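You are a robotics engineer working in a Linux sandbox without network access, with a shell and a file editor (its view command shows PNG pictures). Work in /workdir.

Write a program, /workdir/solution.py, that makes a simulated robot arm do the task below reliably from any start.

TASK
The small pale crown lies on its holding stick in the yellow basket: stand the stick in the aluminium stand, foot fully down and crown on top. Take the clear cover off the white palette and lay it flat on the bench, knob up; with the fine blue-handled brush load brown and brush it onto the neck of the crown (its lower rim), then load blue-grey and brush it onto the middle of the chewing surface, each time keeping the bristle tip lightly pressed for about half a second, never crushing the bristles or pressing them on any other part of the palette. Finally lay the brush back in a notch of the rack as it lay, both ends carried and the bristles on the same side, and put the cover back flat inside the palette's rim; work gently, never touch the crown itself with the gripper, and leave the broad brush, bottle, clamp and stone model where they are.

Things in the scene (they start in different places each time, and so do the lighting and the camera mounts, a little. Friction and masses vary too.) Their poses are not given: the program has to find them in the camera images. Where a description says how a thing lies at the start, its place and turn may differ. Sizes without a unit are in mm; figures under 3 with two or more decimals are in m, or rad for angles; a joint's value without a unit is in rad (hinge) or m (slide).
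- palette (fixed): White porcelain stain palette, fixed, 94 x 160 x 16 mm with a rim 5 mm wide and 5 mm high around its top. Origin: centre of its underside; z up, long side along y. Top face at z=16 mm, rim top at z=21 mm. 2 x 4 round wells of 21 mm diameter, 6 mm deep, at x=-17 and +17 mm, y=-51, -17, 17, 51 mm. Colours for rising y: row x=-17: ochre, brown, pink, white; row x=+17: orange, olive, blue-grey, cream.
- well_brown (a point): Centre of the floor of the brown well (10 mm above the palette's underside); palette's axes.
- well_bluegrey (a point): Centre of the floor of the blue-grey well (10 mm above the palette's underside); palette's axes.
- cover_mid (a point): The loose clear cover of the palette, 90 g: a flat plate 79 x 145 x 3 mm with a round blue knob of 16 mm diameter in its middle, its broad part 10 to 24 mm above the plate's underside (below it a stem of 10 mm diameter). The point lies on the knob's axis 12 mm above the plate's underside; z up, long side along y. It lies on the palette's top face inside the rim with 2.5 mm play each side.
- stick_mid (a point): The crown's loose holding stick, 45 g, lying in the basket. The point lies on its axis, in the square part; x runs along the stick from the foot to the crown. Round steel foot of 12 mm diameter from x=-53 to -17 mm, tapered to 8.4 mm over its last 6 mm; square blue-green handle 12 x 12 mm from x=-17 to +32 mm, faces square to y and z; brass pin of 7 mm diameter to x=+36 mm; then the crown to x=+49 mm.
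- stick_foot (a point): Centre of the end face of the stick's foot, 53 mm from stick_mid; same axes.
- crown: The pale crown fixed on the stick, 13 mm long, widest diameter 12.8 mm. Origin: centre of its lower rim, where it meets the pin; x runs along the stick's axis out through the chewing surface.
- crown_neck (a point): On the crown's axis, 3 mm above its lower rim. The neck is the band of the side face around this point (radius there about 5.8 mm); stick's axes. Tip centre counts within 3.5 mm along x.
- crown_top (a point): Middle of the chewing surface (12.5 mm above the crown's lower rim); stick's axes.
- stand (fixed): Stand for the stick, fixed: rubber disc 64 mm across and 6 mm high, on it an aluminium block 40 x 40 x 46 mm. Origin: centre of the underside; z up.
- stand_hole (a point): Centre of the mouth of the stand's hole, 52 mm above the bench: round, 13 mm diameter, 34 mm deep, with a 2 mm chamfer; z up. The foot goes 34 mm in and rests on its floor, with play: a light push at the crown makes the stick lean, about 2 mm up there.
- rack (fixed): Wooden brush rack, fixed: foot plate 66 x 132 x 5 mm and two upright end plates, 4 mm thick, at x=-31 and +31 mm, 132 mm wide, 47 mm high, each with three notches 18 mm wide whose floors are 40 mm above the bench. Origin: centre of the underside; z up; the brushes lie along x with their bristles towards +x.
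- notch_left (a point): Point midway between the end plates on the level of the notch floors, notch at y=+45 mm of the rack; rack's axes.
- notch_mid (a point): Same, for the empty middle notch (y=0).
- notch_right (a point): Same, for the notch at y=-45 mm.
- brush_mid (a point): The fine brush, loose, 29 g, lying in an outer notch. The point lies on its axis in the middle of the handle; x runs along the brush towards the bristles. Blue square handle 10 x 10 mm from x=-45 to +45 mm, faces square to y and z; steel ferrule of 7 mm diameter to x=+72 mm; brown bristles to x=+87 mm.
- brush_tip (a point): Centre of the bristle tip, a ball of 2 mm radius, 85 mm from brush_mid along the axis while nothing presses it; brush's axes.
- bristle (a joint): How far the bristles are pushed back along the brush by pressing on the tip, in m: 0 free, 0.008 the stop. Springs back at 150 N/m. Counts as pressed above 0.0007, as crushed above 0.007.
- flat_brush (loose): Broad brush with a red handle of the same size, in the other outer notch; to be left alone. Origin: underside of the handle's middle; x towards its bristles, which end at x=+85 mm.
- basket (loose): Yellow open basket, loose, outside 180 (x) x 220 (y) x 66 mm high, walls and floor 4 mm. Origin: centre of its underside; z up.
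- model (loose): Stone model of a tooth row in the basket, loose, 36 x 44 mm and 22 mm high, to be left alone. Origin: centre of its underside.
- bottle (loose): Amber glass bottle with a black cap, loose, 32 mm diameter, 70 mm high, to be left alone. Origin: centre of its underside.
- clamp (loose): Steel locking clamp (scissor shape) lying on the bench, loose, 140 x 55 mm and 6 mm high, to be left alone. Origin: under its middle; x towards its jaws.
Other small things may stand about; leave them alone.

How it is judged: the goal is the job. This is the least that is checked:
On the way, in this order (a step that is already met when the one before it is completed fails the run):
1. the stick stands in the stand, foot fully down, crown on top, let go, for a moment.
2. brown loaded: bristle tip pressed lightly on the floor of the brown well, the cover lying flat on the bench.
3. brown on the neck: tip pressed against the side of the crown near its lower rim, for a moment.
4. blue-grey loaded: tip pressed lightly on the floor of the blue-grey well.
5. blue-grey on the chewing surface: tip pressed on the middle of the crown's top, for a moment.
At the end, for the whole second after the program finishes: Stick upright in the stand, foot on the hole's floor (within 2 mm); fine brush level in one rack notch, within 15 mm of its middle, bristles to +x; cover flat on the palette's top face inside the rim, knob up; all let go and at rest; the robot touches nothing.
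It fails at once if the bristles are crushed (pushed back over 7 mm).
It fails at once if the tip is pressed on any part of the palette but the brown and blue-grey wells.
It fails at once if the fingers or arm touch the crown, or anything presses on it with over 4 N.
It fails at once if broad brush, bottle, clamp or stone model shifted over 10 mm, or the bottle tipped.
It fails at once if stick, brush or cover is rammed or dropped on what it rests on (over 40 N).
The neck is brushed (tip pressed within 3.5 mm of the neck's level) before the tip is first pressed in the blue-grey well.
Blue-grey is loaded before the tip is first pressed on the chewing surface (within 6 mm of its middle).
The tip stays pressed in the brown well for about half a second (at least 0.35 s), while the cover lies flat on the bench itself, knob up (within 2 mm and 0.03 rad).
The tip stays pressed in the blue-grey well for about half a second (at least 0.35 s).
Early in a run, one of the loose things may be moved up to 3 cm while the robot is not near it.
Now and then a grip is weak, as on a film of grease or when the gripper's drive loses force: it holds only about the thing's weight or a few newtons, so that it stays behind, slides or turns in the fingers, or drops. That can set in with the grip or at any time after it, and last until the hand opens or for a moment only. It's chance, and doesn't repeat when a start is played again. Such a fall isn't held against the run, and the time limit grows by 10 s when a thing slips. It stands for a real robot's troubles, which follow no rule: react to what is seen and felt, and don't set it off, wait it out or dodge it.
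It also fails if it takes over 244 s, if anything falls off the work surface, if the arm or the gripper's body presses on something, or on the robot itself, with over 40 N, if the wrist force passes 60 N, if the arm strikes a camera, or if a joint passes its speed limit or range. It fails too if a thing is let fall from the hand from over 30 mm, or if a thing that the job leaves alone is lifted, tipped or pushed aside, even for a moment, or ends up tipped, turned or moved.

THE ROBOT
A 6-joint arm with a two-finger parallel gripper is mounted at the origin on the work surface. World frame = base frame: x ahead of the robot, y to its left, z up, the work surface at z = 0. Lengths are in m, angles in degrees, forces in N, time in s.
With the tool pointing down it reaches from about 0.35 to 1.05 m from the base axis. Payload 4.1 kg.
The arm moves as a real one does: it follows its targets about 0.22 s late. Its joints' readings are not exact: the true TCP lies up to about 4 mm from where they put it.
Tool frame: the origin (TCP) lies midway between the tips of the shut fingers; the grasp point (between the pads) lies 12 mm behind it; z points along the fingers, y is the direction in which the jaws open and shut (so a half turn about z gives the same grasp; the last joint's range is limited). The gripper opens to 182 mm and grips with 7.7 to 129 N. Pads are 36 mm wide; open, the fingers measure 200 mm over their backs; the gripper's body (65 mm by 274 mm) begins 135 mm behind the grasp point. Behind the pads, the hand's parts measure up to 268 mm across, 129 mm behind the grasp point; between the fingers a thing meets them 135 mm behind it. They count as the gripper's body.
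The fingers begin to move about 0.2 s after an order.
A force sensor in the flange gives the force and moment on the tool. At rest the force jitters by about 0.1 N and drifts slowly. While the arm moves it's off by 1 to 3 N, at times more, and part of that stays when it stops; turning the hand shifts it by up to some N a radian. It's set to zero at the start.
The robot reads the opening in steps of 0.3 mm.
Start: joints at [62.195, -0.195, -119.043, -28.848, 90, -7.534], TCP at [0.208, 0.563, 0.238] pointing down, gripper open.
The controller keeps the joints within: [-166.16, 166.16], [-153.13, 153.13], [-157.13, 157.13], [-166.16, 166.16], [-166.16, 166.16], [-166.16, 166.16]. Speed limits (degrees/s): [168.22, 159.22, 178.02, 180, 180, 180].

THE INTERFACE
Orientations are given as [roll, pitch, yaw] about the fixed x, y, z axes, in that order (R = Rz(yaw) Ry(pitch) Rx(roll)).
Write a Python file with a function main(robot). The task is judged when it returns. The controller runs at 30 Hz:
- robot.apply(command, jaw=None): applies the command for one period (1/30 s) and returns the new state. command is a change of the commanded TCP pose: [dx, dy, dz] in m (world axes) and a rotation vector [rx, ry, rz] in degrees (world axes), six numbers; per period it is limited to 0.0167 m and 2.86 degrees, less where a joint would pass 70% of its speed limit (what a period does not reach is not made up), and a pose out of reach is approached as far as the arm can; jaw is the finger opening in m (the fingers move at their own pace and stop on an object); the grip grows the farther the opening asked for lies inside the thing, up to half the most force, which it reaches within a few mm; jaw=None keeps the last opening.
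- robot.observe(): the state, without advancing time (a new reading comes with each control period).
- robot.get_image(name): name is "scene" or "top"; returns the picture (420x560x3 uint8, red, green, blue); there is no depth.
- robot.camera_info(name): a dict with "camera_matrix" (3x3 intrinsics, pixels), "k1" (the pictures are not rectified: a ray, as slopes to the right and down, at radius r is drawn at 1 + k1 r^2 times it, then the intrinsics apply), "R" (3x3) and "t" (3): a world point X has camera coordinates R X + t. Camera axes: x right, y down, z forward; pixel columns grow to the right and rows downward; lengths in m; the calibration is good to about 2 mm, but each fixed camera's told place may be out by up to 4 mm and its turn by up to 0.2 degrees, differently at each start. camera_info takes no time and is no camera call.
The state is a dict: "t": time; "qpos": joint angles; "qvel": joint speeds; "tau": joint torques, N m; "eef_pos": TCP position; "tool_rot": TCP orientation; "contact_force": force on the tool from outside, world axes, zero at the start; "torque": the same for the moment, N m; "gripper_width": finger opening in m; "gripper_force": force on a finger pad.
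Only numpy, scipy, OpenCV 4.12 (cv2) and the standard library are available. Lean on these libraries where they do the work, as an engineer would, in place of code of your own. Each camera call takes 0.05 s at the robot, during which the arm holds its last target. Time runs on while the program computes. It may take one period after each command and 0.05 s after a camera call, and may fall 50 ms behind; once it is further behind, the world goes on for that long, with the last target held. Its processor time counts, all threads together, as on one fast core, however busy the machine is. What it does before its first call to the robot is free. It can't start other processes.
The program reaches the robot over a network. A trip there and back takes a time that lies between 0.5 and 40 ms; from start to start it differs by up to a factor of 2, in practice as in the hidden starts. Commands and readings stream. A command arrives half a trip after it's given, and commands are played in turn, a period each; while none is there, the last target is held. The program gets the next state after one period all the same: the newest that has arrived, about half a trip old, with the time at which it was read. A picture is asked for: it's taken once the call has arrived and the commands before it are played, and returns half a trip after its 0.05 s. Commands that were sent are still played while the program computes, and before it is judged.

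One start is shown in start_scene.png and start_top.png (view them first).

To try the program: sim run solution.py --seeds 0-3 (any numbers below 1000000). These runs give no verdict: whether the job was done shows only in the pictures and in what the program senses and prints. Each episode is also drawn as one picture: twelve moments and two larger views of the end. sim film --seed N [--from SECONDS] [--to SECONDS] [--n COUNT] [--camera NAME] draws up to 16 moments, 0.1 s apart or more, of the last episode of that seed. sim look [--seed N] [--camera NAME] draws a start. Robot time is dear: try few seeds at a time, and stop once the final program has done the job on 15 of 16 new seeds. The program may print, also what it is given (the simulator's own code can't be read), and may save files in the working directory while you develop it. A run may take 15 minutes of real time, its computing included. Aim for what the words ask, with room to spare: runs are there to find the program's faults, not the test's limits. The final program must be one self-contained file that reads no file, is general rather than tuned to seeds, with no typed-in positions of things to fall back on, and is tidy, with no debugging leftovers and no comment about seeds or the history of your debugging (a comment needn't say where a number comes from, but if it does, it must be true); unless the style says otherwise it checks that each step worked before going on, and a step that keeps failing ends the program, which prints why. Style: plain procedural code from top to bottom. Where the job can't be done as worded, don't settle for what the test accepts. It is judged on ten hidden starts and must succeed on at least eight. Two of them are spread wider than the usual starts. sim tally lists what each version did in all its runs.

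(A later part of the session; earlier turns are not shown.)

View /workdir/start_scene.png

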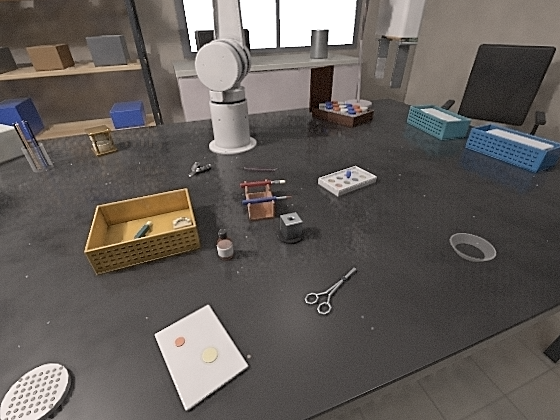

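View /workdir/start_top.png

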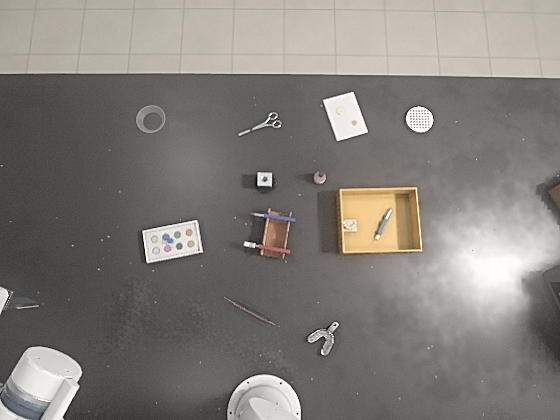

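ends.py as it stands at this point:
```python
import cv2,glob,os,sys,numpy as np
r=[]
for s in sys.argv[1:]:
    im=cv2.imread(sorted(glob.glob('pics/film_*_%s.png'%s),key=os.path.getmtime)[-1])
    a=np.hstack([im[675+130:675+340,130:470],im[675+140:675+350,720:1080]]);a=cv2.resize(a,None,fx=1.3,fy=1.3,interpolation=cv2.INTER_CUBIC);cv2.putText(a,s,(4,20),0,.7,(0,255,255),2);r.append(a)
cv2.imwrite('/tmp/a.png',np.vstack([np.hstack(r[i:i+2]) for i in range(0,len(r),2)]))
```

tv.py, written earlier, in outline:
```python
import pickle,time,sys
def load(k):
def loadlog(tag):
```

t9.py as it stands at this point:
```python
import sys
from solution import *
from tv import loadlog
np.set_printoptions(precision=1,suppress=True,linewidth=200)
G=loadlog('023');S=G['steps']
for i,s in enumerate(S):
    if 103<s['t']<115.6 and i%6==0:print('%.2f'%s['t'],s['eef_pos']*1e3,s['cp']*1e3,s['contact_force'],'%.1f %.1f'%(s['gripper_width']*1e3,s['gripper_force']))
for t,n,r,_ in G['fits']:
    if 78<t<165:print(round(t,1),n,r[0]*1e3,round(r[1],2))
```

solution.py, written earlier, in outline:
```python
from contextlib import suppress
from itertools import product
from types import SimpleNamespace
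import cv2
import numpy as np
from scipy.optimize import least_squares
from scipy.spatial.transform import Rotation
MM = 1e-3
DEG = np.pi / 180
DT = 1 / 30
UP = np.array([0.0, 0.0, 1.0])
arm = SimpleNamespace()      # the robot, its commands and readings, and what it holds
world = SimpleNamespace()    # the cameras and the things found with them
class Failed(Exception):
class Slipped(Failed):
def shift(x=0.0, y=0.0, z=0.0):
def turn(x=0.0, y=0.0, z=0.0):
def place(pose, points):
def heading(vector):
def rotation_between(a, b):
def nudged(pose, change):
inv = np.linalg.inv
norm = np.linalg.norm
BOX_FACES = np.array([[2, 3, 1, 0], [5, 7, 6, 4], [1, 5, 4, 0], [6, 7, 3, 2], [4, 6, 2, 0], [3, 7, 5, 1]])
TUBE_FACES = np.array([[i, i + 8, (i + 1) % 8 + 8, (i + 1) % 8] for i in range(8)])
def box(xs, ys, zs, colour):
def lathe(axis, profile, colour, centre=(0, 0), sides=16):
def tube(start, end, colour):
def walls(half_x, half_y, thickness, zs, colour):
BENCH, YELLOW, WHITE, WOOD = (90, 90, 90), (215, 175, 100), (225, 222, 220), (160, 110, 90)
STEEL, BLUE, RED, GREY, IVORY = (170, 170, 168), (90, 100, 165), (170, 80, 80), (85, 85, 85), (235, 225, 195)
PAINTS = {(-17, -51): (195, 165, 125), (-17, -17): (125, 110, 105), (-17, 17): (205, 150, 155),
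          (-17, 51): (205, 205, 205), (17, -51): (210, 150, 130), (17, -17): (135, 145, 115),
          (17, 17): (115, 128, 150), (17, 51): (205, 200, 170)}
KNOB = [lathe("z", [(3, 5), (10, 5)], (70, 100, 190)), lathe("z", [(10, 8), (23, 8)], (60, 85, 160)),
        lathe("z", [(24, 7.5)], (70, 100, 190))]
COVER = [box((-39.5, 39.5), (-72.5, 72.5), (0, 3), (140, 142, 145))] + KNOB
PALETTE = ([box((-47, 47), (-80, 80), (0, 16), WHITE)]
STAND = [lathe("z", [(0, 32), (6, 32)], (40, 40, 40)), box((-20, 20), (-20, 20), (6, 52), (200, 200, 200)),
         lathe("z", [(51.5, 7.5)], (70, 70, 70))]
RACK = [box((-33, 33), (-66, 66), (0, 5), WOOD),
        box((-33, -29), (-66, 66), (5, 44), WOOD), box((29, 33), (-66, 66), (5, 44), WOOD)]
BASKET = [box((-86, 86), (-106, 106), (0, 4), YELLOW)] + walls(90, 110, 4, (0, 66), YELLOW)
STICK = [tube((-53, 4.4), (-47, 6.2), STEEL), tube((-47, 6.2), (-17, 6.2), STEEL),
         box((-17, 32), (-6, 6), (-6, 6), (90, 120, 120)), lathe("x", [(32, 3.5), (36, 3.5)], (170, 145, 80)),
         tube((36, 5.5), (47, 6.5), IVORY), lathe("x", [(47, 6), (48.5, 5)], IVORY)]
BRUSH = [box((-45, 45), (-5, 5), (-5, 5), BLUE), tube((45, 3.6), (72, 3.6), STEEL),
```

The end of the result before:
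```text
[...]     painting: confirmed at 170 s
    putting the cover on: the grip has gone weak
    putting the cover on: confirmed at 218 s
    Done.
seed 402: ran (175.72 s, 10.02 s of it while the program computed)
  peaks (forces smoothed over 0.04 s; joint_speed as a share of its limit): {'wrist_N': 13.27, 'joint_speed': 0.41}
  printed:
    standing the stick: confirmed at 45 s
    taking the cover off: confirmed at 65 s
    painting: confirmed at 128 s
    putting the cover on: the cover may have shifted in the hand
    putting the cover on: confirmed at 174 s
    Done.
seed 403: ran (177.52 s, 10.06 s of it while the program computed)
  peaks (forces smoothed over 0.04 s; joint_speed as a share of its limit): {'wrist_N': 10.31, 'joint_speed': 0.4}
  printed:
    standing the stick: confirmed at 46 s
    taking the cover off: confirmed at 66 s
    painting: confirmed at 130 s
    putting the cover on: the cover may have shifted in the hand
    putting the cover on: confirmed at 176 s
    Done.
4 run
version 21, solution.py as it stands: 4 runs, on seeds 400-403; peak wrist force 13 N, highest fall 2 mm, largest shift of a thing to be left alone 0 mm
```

```bash
cd /workdir && sim film --seed 400 --from 125 --to 133 --n 16; ls -t pics | head -1; sim film --seed 400 --from 126 --to 132 --n 4 --camera top;  ls -t pics | head -1
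```

```text
picture: /workdir/pics/part_11_400.png
part_11_400.png
picture: /workdir/pics/part_12_400.png
part_12_400.png
```

```bash
cd /workdir && sim film --seed 400 --from 122 --to 128.5 --n 4; python3 -c "
import cv2,numpy as np
R=[]
im=cv2.imread('pics/part_13_400.png')
R.append(np.hstack([cv2.resize(im[y+160:y+260,x+240:x+340],None,fx=4.5,fy=4.5,interpolation=cv2.INTER_CUBIC) for y in(0,450) for x in(0,600)]))
cv2.imwrite('/tmp/a.png',np.vstack(R))"
```

View /workdir/pics/part_11_400.png

View /tmp/a.png

```text
picture: /workdir/pics/part_13_400.png
```

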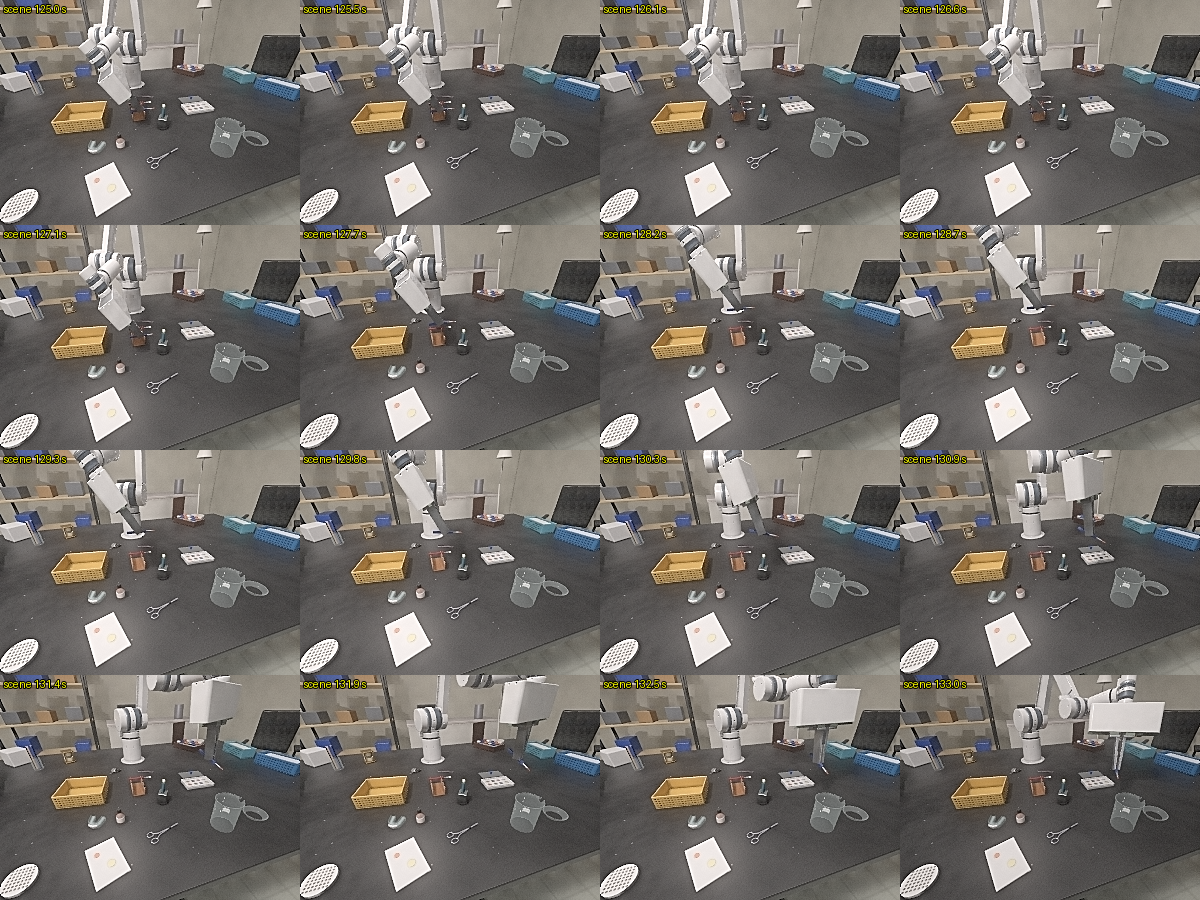

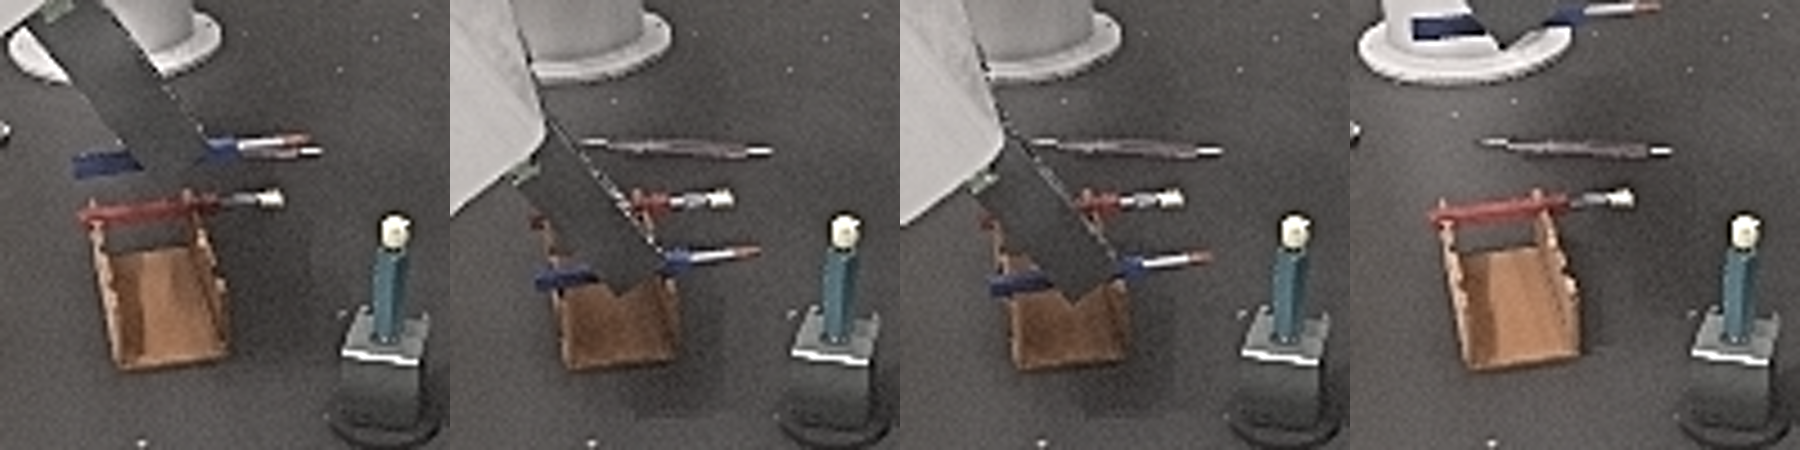

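```bash
cd /workdir && sim run solution.py --seeds 404-407 | grep -v drawn; sim tally | tail -1; python3 ends.py 400 401 402 403 404 405 406 407
```

View /tmp/a.png

```text
seed 404: ran (152.95 s, 9.93 s of it while the program computed)
  peaks (forces smoothed over 0.04 s; joint_speed as a share of its limit): {'wrist_N': 12.15, 'joint_speed': 0.41}
  printed:
    standing the stick: confirmed at 42 s
    taking the cover off: confirmed at 65 s
    painting: confirmed at 130 s
    putting the cover on: confirmed at 151 s
    Done.
seed 405: ran (181.67 s, 10.02 s of it while the program computed)
  peaks (forces smoothed over 0.04 s; joint_speed as a share of its limit): {'wrist_N': 12.28, 'joint_speed': 0.4}
  printed:
    standing the stick: confirmed at 46 s
    taking the cover off: confirmed at 66 s
    painting: confirmed at 132 s
    putting the cover on: the cover may have shifted in the hand
    putting the cover on: confirmed at 180 s
    Done.
seed 406: ran (197.52 s, 11.15 s of it while the program computed)
  peaks (forces smoothed over 0.04 s; joint_speed as a share of its limit): {'wrist_N': 10.73, 'joint_speed': 0.4}
  printed:
    standing the stick: confirmed at 45 s
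    taking the cover off: confirmed at 65 s
    painting: the brush shifted as it was lifted
    painting: confirmed at 175 s
    putting the cover on: confirmed at 196 s
    Done.
seed 407: ran (223.02 s, 10.45 s of it while the program computed)
  peaks (forces smoothed over 0.04 s; joint_speed as a share of its limit): {'wrist_N': 17.18, 'joint_speed': 0.4}
  printed:
    standing the stick: confirmed at 115 s
    taking the cover off: confirmed at 135 s
    painting: confirmed at 201 s
    putting the cover on: confirmed at 221 s
    Done.
4 run
version 21, solution.py as it stands: 8 runs, on seeds 400-407; peak wrist force 17 N, highest fall 2 mm, largest shift of a thing to be left alone 0 mm
```

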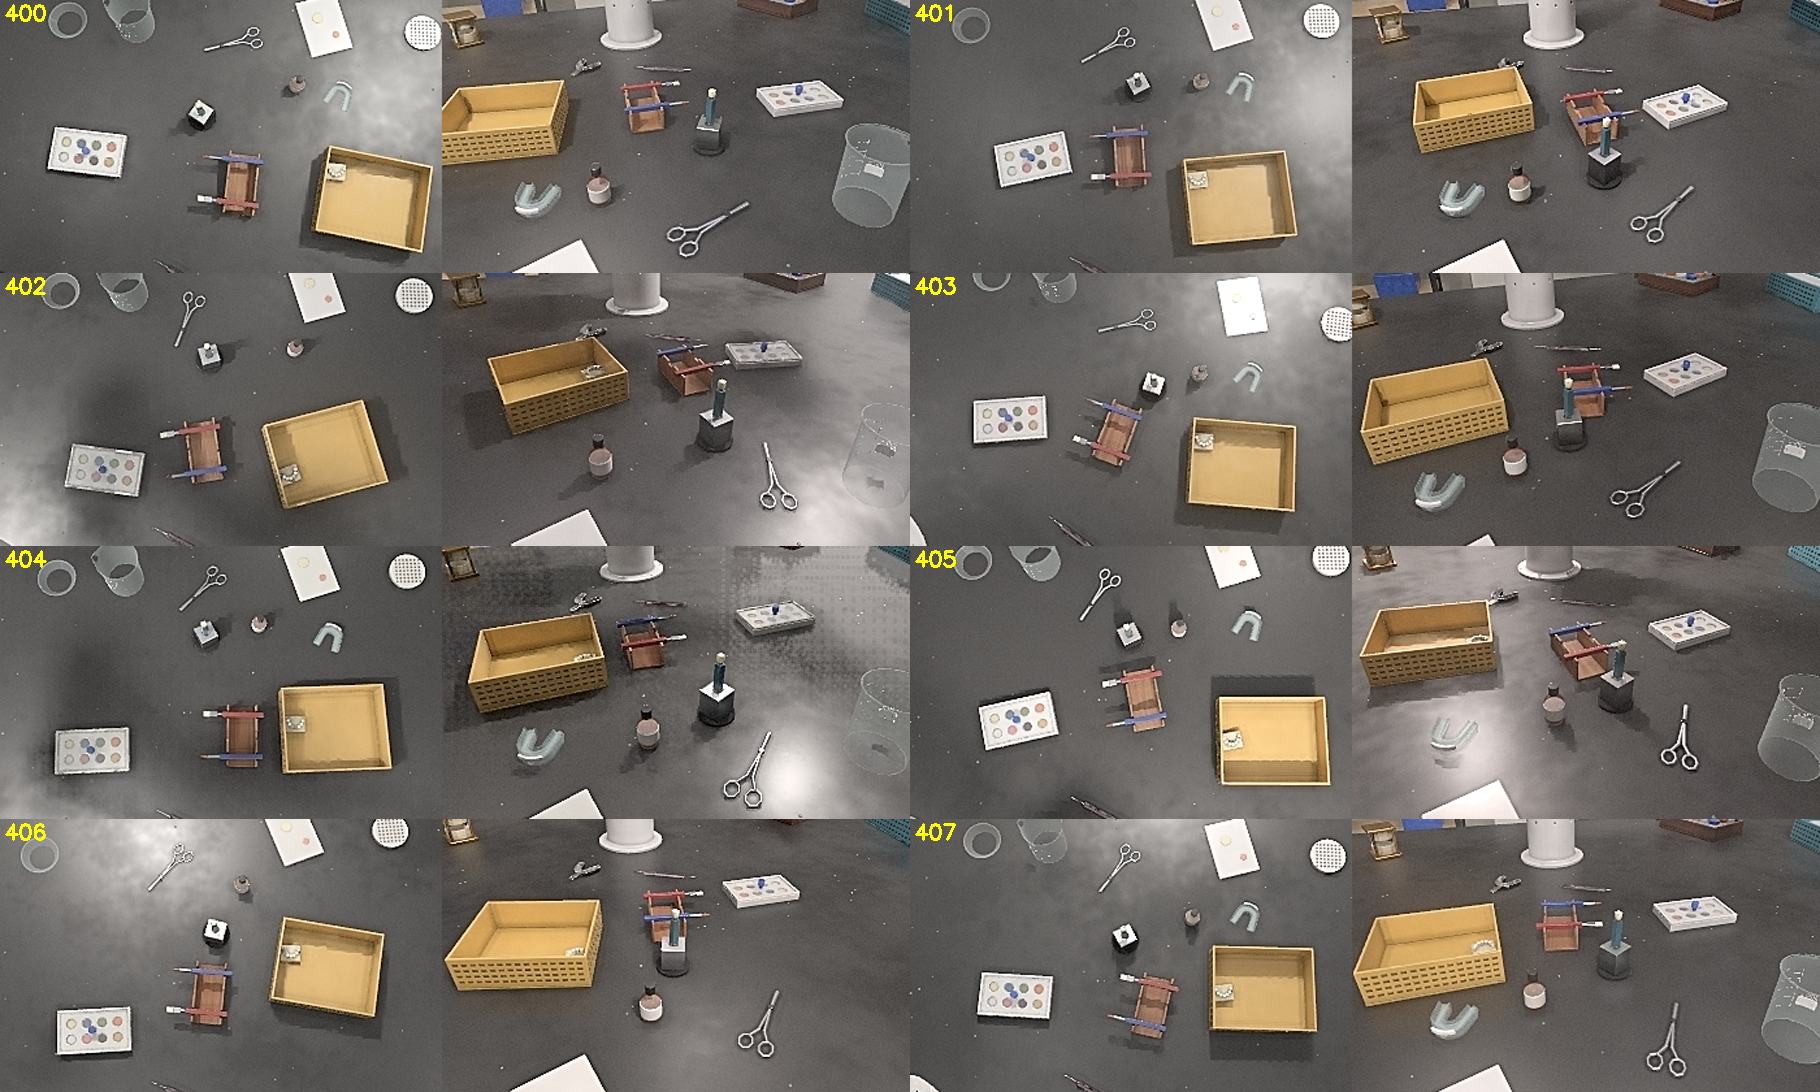

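```bash
cd /workdir && sim tally | tail -2; f=$(sim film --seed 407 --from 18 --to 112 --n 16 | awk '{print $2}'); cp $f /tmp/b.png
```

View /tmp/b.png

```bash
cd /workdir && sim run solution.py --seeds 408-411 | grep -v drawn; sim tally | tail -1
```

```text
version 20, devA.py: 1 runs, on seeds 309; peak wrist force 8 N, highest fall 0 mm, largest shift of a thing to be left alone 0 mm
version 21, solution.py as it stands: 8 runs, on seeds 400-407; peak wrist force 17 N, highest fall 2 mm, largest shift of a thing to be left alone 0 mm
```

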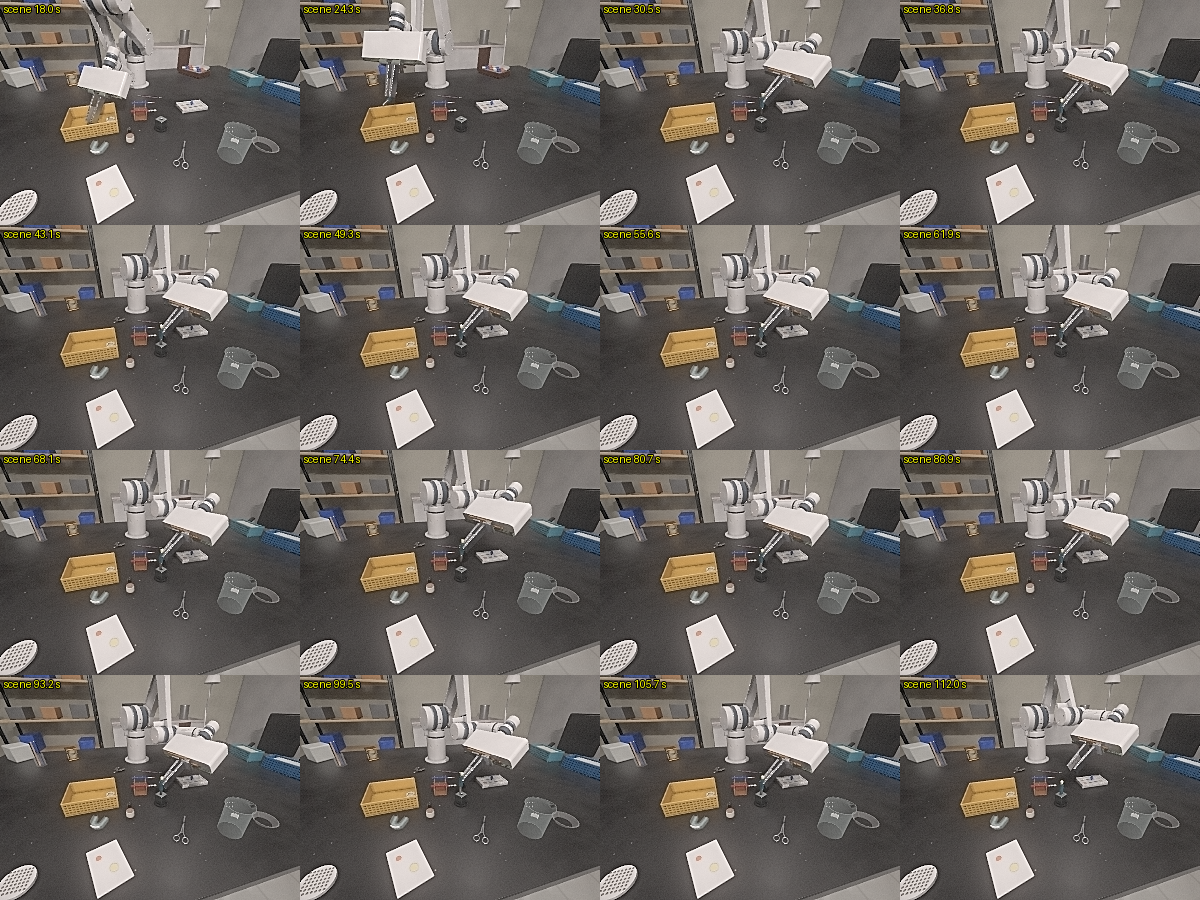

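```text
seed 408: ran (157.59 s, 10.05 s of it while the program computed)
  peaks (forces smoothed over 0.04 s; joint_speed as a share of its limit): {'wrist_N': 9.33, 'joint_speed': 0.4}
  printed:
    standing the stick: confirmed at 49 s
    taking the cover off: confirmed at 69 s
    painting: confirmed at 135 s
    putting the cover on: confirmed at 156 s
    Done.
seed 409: ran (149.06 s, 9.78 s of it while the program computed)
  peaks (forces smoothed over 0.04 s; joint_speed as a share of its limit): {'wrist_N': 11.24, 'joint_speed': 0.4}
  printed:
    standing the stick: confirmed at 42 s
    taking the cover off: confirmed at 62 s
    painting: confirmed at 127 s
    putting the cover on: confirmed at 147 s
    Done.
seed 410: ran (151.51 s, 9.67 s of it while the program computed)
  peaks (forces smoothed over 0.04 s; joint_speed as a share of its limit): {'wrist_N': 12.94, 'joint_speed': 0.4}
  printed:
    standing the stick: confirmed at 45 s
    taking the cover off: confirmed at 65 s
    painting: confirmed at 129 s
    putting the cover on: confirmed at 150 s
    Done.
seed 411: ran (158.23 s, 9.77 s of it while the program computed)
  peaks (forces smoothed over 0.04 s; joint_speed as a share of its limit): {'wrist_N': 10.85, 'joint_speed': 0.4}
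  printed:
    standing the stick: confirmed at 43 s
    taking the cover off: confirmed at 65 s
    painting: confirmed at 136 s
    putting the cover on: confirmed at 156 s
    Done.
4 run
version 21, solution.py as it stands: 12 runs, on seeds 400-411; peak wrist force 17 N, highest fall 2 mm, largest shift of a thing to be left alone 0 mm
```

```bash
cd /workdir && (cat dev.py; cat <<'EOF'
_li=lower_into_hole
def lower_into_hole():
    _LOG['ins']=(len(arm.states),arm.error.copy(),arm.held.pose.copy());r=_li();print('result',r);raise ValueError
EOF
) > devA.py; sim run devA.py --seeds 407,310 | grep -E 'seed|held|foot|result|logs|carried|peaks'; cat > t9.py <<'EOF'
import sys,glob
from solution import *
from tv import loadlog
np.set_printoptions(precision=1,suppress=True,linewidth=200)
for tag in sys.argv[1:]:
  G=loadlog(tag);S=G['steps'];n,e,hp=G['ins'];W=G['world'];rest=np.mean([s['contact_force'] for s in S[n-9:n-1]],0);print(tag)
  for s in S[n-2::9]:
    T=shift(*e)@sensed_pose(s);print('%.1f'%s['t'],'foot',(place(T@hp,FOOT)-W['stand'][:3,3])*1e3,'cmd-pos',(s['cp']-s['eef_pos'])*1e3,'F',s['contact_force']-rest,'pad %.1f'%(place(T,PAD)[:,2].min()*1e3))
EOF
python3 t9.py 025 026
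```

```text
seed 407: ran (50.84 s, 5.17 s of it while the program computed)
  peaks (forces smoothed over 0.04 s; joint_speed as a share of its limit): {'wrist_N': 15.98, 'joint_speed': 0.34}
       carried 1.35 tilt 38
       29.9 held False [(array([ 2.7,  1.8, -0.3,  5.2, -0.6, 20.3, -1.8]), 0.95), (array([-1. , -0.2, -0.3, -0.6, -0.5, 11.6, -1.2]), 0.92)] err [ 2.7  1.8 -2.4]
       49.5 foot [-0.8 -1.7 46.6] pad 86.5
    result False
        _LOG['ins']=(len(arm.states),arm.error.copy(),arm.held.pose.copy());r=_li();print('result',r);raise ValueError
    logs/025_6185.pkl
seed 310: ran (73.63 s, 6.12 s of it while the program computed)
  peaks (forces smoothed over 0.04 s; joint_speed as a share of its limit): {'wrist_N': 16.44, 'joint_speed': 0.34}
    23.5   !! stand_stick the stick is not held firmly
    standing the stick: the stick is not held firmly
       carried 1.33 tilt 38
       55.0 held False [(array([  6. ,   0.1,   3. ,   2.9,  -0.5, -19.7,  -0.5]), 0.94)] err [6.  0.1 0.7]
       72.3 foot [ 0.3 -0.3 18.9] pad 62.0
    result True
        _LOG['ins']=(len(arm.states),arm.error.copy(),arm.held.pose.copy());r=_li();print('result',r);raise ValueError
    logs/026_6727.pkl
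seed 310 drawn, picture: /workdir/pics/film_100_310.png
seed 407 drawn, picture: /workdir/pics/film_100_407.png
025
32.5 foot [ 0.1 -0.  56.2] cmd-pos [-0.1  0.  -0.2] F [ 0.3  0.1 -0.3] pad 96.2
32.8 foot [-0.  -0.  55.6] cmd-pos [ 0.  0. -1.] F [0.1 0.2 0.3] pad 95.7
33.1 foot [-0.3 -0.1 54.1] cmd-pos [ 0.3  0.1 -0.8] F [ 0.  -0.3  0.6] pad 94.1
33.4 foot [-0.5 -0.2 52.6] cmd-pos [ 0.5  0.2 -0.7] F [ 0.1 -0.   0.2] pad 92.7
33.7 foot [-0.6 -0.2 51.3] cmd-pos [ 0.6  0.2 -0.7] F [-0.2  0.2  2.7] pad 91.4
34.0 foot [-0.5 -0.8 50.9] cmd-pos [ 0.4  0.7 -1.6] F [0.1 1.2 7.6] pad 90.9
34.3 foot [-0.3 -1.3 50.6] cmd-pos [ 0.   1.1 -1.9] F [-0.6  2.4 11.1] pad 90.5
34.6 foot [-0.2 -1.3 50.5] cmd-pos [-0.2  1.  -1.9] F [-0.1  2.2 11.3] pad 90.5
34.9 foot [-0.2 -1.3 50.6] cmd-pos [-0.2  0.9 -1.9] F [-0.9  2.2 10.9] pad 90.5
35.2 foot [-0.1 -1.3 50.6] cmd-pos [-0.3  0.9 -1.9] F [-0.6  2.1 10.6] pad 90.5
35.5 foot [-0.1 -1.3 50.6] cmd-pos [-0.3  0.9 -1.9] F [-0.5  2.2 10.7] pad 90.5
35.8 foot [-0.1 -1.3 50.6] cmd-pos [-0.2  0.9 -1.9] F [-0.5  2.1 10.5] pad 90.5
36.1 foot [-0.1 -1.3 50.6] cmd-pos [-0.3  0.9 -1.9] F [-0.9  2.1 10.8] pad 90.5
36.4 foot [-0.1 -1.3 50.6] cmd-pos [-0.3  0.9 -1.9] F [-0.9  2.5 10.8] pad 90.5
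36.7 foot [-0.1 -1.3 50.6] cmd-pos [-0.3  0.9 -1.9] F [-1.2  2.1 10.7] pad 90.5
37.0 foot [-0.1 -1.3 50.6] cmd-pos [-0.3  0.9 -1.9] F [-0.3  2.2 10.9] pad 90.5
37.3 foot [-0.1 -1.3 50.6] cmd-pos [-0.3  0.9 -1.9] F [-0.5  2.3 10.5] pad 90.5
37.6 foot [-0.1 -1.3 50.6] cmd-pos [-0.3  0.9 -1.9] F [-0.5  2.4 10.8] pad 90.5
37.9 foot [-0.1 -1.3 50.6] cmd-pos [-0.3  0.9 -1.9] F [-0.6  2.3 10.8] pad 90.5
38.2 foot [-0.1 -1.3 50.6] cmd-pos [-0.3  0.9 -1.9] F [-0.6  2.1 10.8] pad 90.6
38.5 foot [-0.1 -1.3 50.6] cmd-pos [-0.3  0.9 -1.9] F [-1.1  2.2 10.5] pad 90.5
38.8 foot [-0.1 -1.3 50.6] cmd-pos [-0.3  0.9 -1.9] F [-0.8  2.  10.8] pad 90.5
39.1 foot [-0.1 -1.3 50.6] cmd-pos [-0.3  0.9 -1.9] F [-0.7  2.1 10.8] pad 90.5
39.4 foot [-0.1 -1.3 50.6] cmd-pos [-0.3  0.9 -1.9] F [-0.7  2.4 10.8] pad 90.5
39.7 foot [-0.1 -1.3 50.6] cmd-pos [-0.3  0.9 -1.9] F [-0.5  2.3 10.9] pad 90.5
40.0 foot [-0.1 -1.3 50.6] cmd-pos [-0.3  0.9 -1.9] F [-0.5  2.6 10.7] pad 90.5
40.3 foot [-0.1 -1.3 50.6] cmd-pos [-0.3  0.9 -1.9] F [-0.6  2.5 11. ] pad 90.5
40.6 foot [-0.1 -1.3 50.6] cmd-pos [-0.3  0.9 -1.9] F [-0.8  2.2 10.8] pad 90.5
40.9 foot [-0.1 -1.3 50.6] cmd-pos [-0.3  0.9 -1.9] F [-0.6  2.6 10.7] pad 90.5
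41.2 foot [-0.1 -1.3 50.6] cmd-pos [-0.3  0.9 -2. ] F [-0.6  2.3 10.8] pad 90.5
41.5 foot [-0.1 -1.3 50.5] cmd-pos [-0.3  0.9 -2.7] F [-1.   2.7 12.6] pad 90.5
41.8 foot [-0.1 -1.6 50.1] cmd-pos [-0.3  1.1 -2.5] F [-0.8  3.1 13.1] pad 90.1
42.1 foot [-0.5 -1.6 49.1] cmd-pos [ 0.2  1.1 -2.2] F [1.3 5.  4.8] pad 89.0
42.4 foot [-0.6 -1.7 48.3] cmd-pos [ 0.3  1.3 -2.7] F [ 1.4  5.4 11. ] pad 88.3
42.7 foot [-0.7 -1.7 47.3] cmd-pos [ 0.4  1.4 -2.4] F [ 2.3  6.6 12.1] pad 87.2
43.0 foot [-0.7 -1.7 46.8] cmd-pos [ 0.5  1.5 -2.1] F [ 2.5  7.  13.8] pad 86.7
43.3 foot [-0.8 -1.7 46.6] cmd-pos [ 0.6  1.5 -2. ] F [ 2.8  7.4 13.8] pad 86.6
43.6 foot [-0.8 -1.8 46.6] cmd-pos [ 0.5  1.5 -2. ] F [ 2.6  7.2 14.5] pad 86.5
43.9 foot [-0.8 -1.8 46.6] cmd-pos [ 0.6  1.5 -2. ] F [ 2.9  7.2 14.2] pad 86.5
44.2 foot [-0.8 -1.7 46.6] cmd-pos [ 0.6  1.5 -2. ] F [ 3.   7.5 14.5] pad 86.5
44.5 foot [-0.8 -1.7 46.6] cmd-pos [ 0.5  1.5 -2. ] F [ 2.6  7.5 14. ] pad 86.5
44.8 foot [-0.8 -1.8 46.6] cmd-pos [ 0.5  1.5 -2. ] F [ 2.8  7.4 14.7] pad 86.5
45.1 foot [-0.8 -1.8 46.6] cmd-pos [ 0.5  1.5 -2. ] F [ 2.5  7.3 14.3] pad 86.5
45.4 foot [-0.8 -1.8 46.6] cmd-pos [ 0.6  1.5 -2. ] F [ 2.8  7.1 14.5] pad 86.5
45.7 foot [-0.8 -1.7 46.6] cmd-pos [ 0.6  1.5 -2. ] F [ 2.7  7.6 14.4] pad 86.5
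46.0 foot [-0.8 -1.8 46.6] cmd-pos [ 0.5  1.5 -2. ] F [ 2.8  7.6 14.5] pad 86.5
46.3 foot [-0.8 -1.7 46.6] cmd-pos [ 0.5  1.5 -2. ] F [ 2.7  7.3 14.6] pad 86.5
46.6 foot [-0.8 -1.7 46.6] cmd-pos [ 0.6  1.5 -2. ] F [ 2.9  7.5 14.5] pad 86.5
46.9 foot [-0.8 -1.8 46.6] cmd-pos [ 0.5  1.5 -2. ] F [ 2.6  7.4 14.4] pad 86.5
47.2 foot [-0.8 -1.8 46.6] cmd-pos [ 0.6  1.5 -2. ] F [ 2.7  7.5 14.4] pad 86.5
47.5 foot [-0.8 -1.7 46.6] cmd-pos [ 0.5  1.5 -2. ] F [ 2.9  7.2 14.5] pad 86.5
47.8 foot [-0.8 -1.7 46.6] cmd-pos [ 0.5  1.5 -2. ] F [ 2.5  7.3 14.5] pad 86.5
48.1 foot [-0.8 -1.8 46.6] cmd-pos [ 0.5  1.5 -2. ] F [ 2.8  7.2 14.4] pad 86.5
48.4 foot [-0.8 -1.8 46.6] cmd-pos [ 0.5  1.5 -2. ] F [ 2.7  7.4 14.5] pad 86.5
48.7 foot [-0.8 -1.8 46.6] cmd-pos [ 0.5  1.5 -2. ] F [ 2.5  7.4 14.7] pad 86.5
49.0 foot [-0.8 -1.8 46.6] cmd-pos [ 0.5  1.5 -2. ] F [ 2.8  7.6 14.4] pad 86.5
49.3 foot [-0.8 -1.8 46.6] cmd-pos [ 0.5  1.5 -2. ] F [ 2.4  7.5 14.6] pad 86.5
026
57.8 foot [-0.   0.3 56. ] cmd-pos [ 0.  -0.3  0. ] F [ 0.2 -0.4  0.2] pad 99.1
58.1 foot [-0.1 -0.2 55.5] cmd-pos [ 0.   0.2 -0.8] F [ 0.  -0.2  0.3] pad 98.6
58.4 foot [-0.2 -0.3 54. ] cmd-pos [ 0.2  0.2 -0.7] F [-0.4 -0.3 -0.4] pad 97.2
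58.7 foot [-0.4 -0.3 52.6] cmd-pos [ 0.4  0.3 -0.6] F [-0.1 -0.2  0.8] pad 95.7
59.0 foot [-0.3 -0.4 51.7] cmd-pos [ 0.3  0.4 -1.1] F [0.1 0.1 6.9] pad 94.8
59.3 foot [-0.5 -0.4 50.1] cmd-pos [ 0.8  0.3 -0.3] F [3.6 0.2 5.3] pad 93.2
59.6 foot [-0.6 -0.4 49.6] cmd-pos [1.  0.2 0.3] F [4.2 0.6 6. ] pad 92.7
59.9 foot [-0.6 -0.5 49.5] cmd-pos [1.1 0.2 0.4] F [4.3 0.5 6.6] pad 92.6
60.2 foot [-0.6 -0.4 49.5] cmd-pos [1.2 0.2 0.4] F [3.8 0.8 6.5] pad 92.6
60.5 foot [-0.6 -0.4 49.5] cmd-pos [1.2 0.2 0.4] F [4.3 0.7 6.4] pad 92.6
60.8 foot [-0.6 -0.4 49.4] cmd-pos [1.2 0.2 0.4] F [4.1 0.9 6.7] pad 92.5
61.1 foot [-0.6 -0.4 49.5] cmd-pos [1.2 0.2 0.4] F [4.  0.7 6.8] pad 92.6
61.4 foot [-0.6 -0.4 49.4] cmd-pos [1.2 0.2 0.4] F [4.1 0.2 6.9] pad 92.5
61.7 foot [-0.6 -0.4 49.4] cmd-pos [1.2 0.2 0.4] F [4.2 0.6 6.6] pad 92.6
62.0 foot [-0.6 -0.5 49.4] cmd-pos [1.2 0.2 0.4] F [4.4 0.7 6.6] pad 92.6
62.3 foot [-0.6 -0.4 49.4] cmd-pos [1.2 0.2 0.4] F [4.2 0.7 6.7] pad 92.5
62.6 foot [-0.6 -0.4 49.4] cmd-pos [1.2 0.2 0.4] F [4.3 0.6 6.7] pad 92.5
62.9 foot [-0.6 -0.4 49.4] cmd-pos [1.2 0.2 0.4] F [4.3 0.8 6.6] pad 92.6
63.2 foot [-0.6 -0.4 49.4] cmd-pos [1.2 0.2 0.4] F [4.2 0.8 6.7] pad 92.5
63.5 foot [-0.6 -0.4 49.5] cmd-pos [1.2 0.2 0.4] F [4.4 0.6 6.4] pad 92.6
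63.8 foot [-0.6 -0.4 49.4] cmd-pos [1.2 0.2 0.4] F [4.1 0.6 6.4] pad 92.6
64.1 foot [-0.6 -0.5 49.4] cmd-pos [1.2 0.2 0.4] F [4.3 1.  6.7] pad 92.6
64.4 foot [-0.6 -0.4 49.4] cmd-pos [1.2 0.2 0.4] F [4.2 0.6 6.6] pad 92.5
64.7 foot [-0.6 -0.4 49.4] cmd-pos [1.2 0.2 0.4] F [4.5 0.5 6.5] pad 92.6
65.0 foot [-0.6 -0.5 49.4] cmd-pos [1.2 0.2 0.4] F [4.2 0.7 6.7] pad 92.5
65.3 foot [-0.6 -0.4 49.4] cmd-pos [1.2 0.2 0.4] F [4.4 0.8 6.7] pad 92.5
65.6 foot [-0.6 -0.4 49.4] cmd-pos [1.2 0.2 0.4] F [4.2 0.6 6.6] pad 92.5
65.9 foot [-0.6 -0.5 49.4] cmd-pos [1.2 0.2 0.4] F [4.2 0.7 6.5] pad 92.6
66.2 foot [-0.6 -0.5 49.4] cmd-pos [1.2 0.2 0.4] F [4.1 0.5 6.6] pad 92.5
66.5 foot [-0.6 -0.5 49.2] cmd-pos [ 1.2  0.2 -0.7] F [4.7 0.7 7.3] pad 92.3
66.8 foot [-0.6 -0.5 48. ] cmd-pos [ 1.3  0.2 -0.8] F [5.4 1.  9.4] pad 91.1
67.1 foot [-0.6 -0.5 46.9] cmd-pos [ 1.4  0.3 -0.7] F [ 6.6  1.1 11.4] pad 90.0
67.4 foot [-0.9 -0.5 45.5] cmd-pos [ 1.7  0.3 -0.5] F [9.3 1.7 7.1] pad 88.6
67.7 foot [-0.9 -0.5 44.5] cmd-pos [ 1.6  0.3 -0.8] F [9.7 2.3 9.6] pad 87.6
68.0 foot [-1.  -0.6 43.3] cmd-pos [ 1.6  0.4 -0.8] F [10.9  2.9 10.4] pad 86.4
68.3 foot [-1.1 -0.6 42.3] cmd-pos [ 1.6  0.4 -1.2] F [11.3  2.8 10.6] pad 85.4
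68.6 foot [-0.9 -0.5 40.9] cmd-pos [ 1.4  0.3 -1.3] F [11.   2.7 10.1] pad 84.0
68.9 foot [-0.8 -0.5 39.3] cmd-pos [ 1.4  0.3 -1.6] F [11.   2.5  9.9] pad 82.4
69.2 foot [-0.7 -0.5 37.3] cmd-pos [ 1.5  0.3 -1.6] F [10.7  2.2  9.9] pad 80.4
69.5 foot [-0.6 -0.4 35.3] cmd-pos [ 1.5  0.3 -1.5] F [11.1  1.9 10.2] pad 78.5
69.8 foot [-0.5 -0.4 33.5] cmd-pos [ 1.5  0.3 -1.6] F [10.8  2.2  9.8] pad 76.6
70.1 foot [-0.4 -0.4 31.5] cmd-pos [ 1.5  0.3 -1.6] F [10.8  2.2 10. ] pad 74.6
70.4 foot [-0.3 -0.4 29.5] cmd-pos [ 1.5  0.3 -1.6] F [10.9  1.7  9.8] pad 72.6
70.7 foot [-0.2 -0.4 27.5] cmd-pos [ 1.5  0.2 -1.6] F [10.7  1.6  9.9] pad 70.6
71.0 foot [-0.1 -0.4 25.5] cmd-pos [ 1.5  0.2 -1.6] F [11.   1.6  9.4] pad 68.6
71.3 foot [-0.  -0.3 23.5] cmd-pos [ 1.5  0.3 -1.6] F [11.4  1.6  9.7] pad 66.6
71.6 foot [ 0.  -0.3 21.5] cmd-pos [ 1.5  0.2 -1.1] F [11.1  1.8  9.8] pad 64.6
71.9 foot [ 0.1 -0.3 20.2] cmd-pos [ 1.5  0.2 -1. ] F [11.1  1.7  9.6] pad 63.3
72.2 foot [ 0.1 -0.3 19. ] cmd-pos [ 1.5  0.2 -1. ] F [10.8  1.3  9.4] pad 62.1
```

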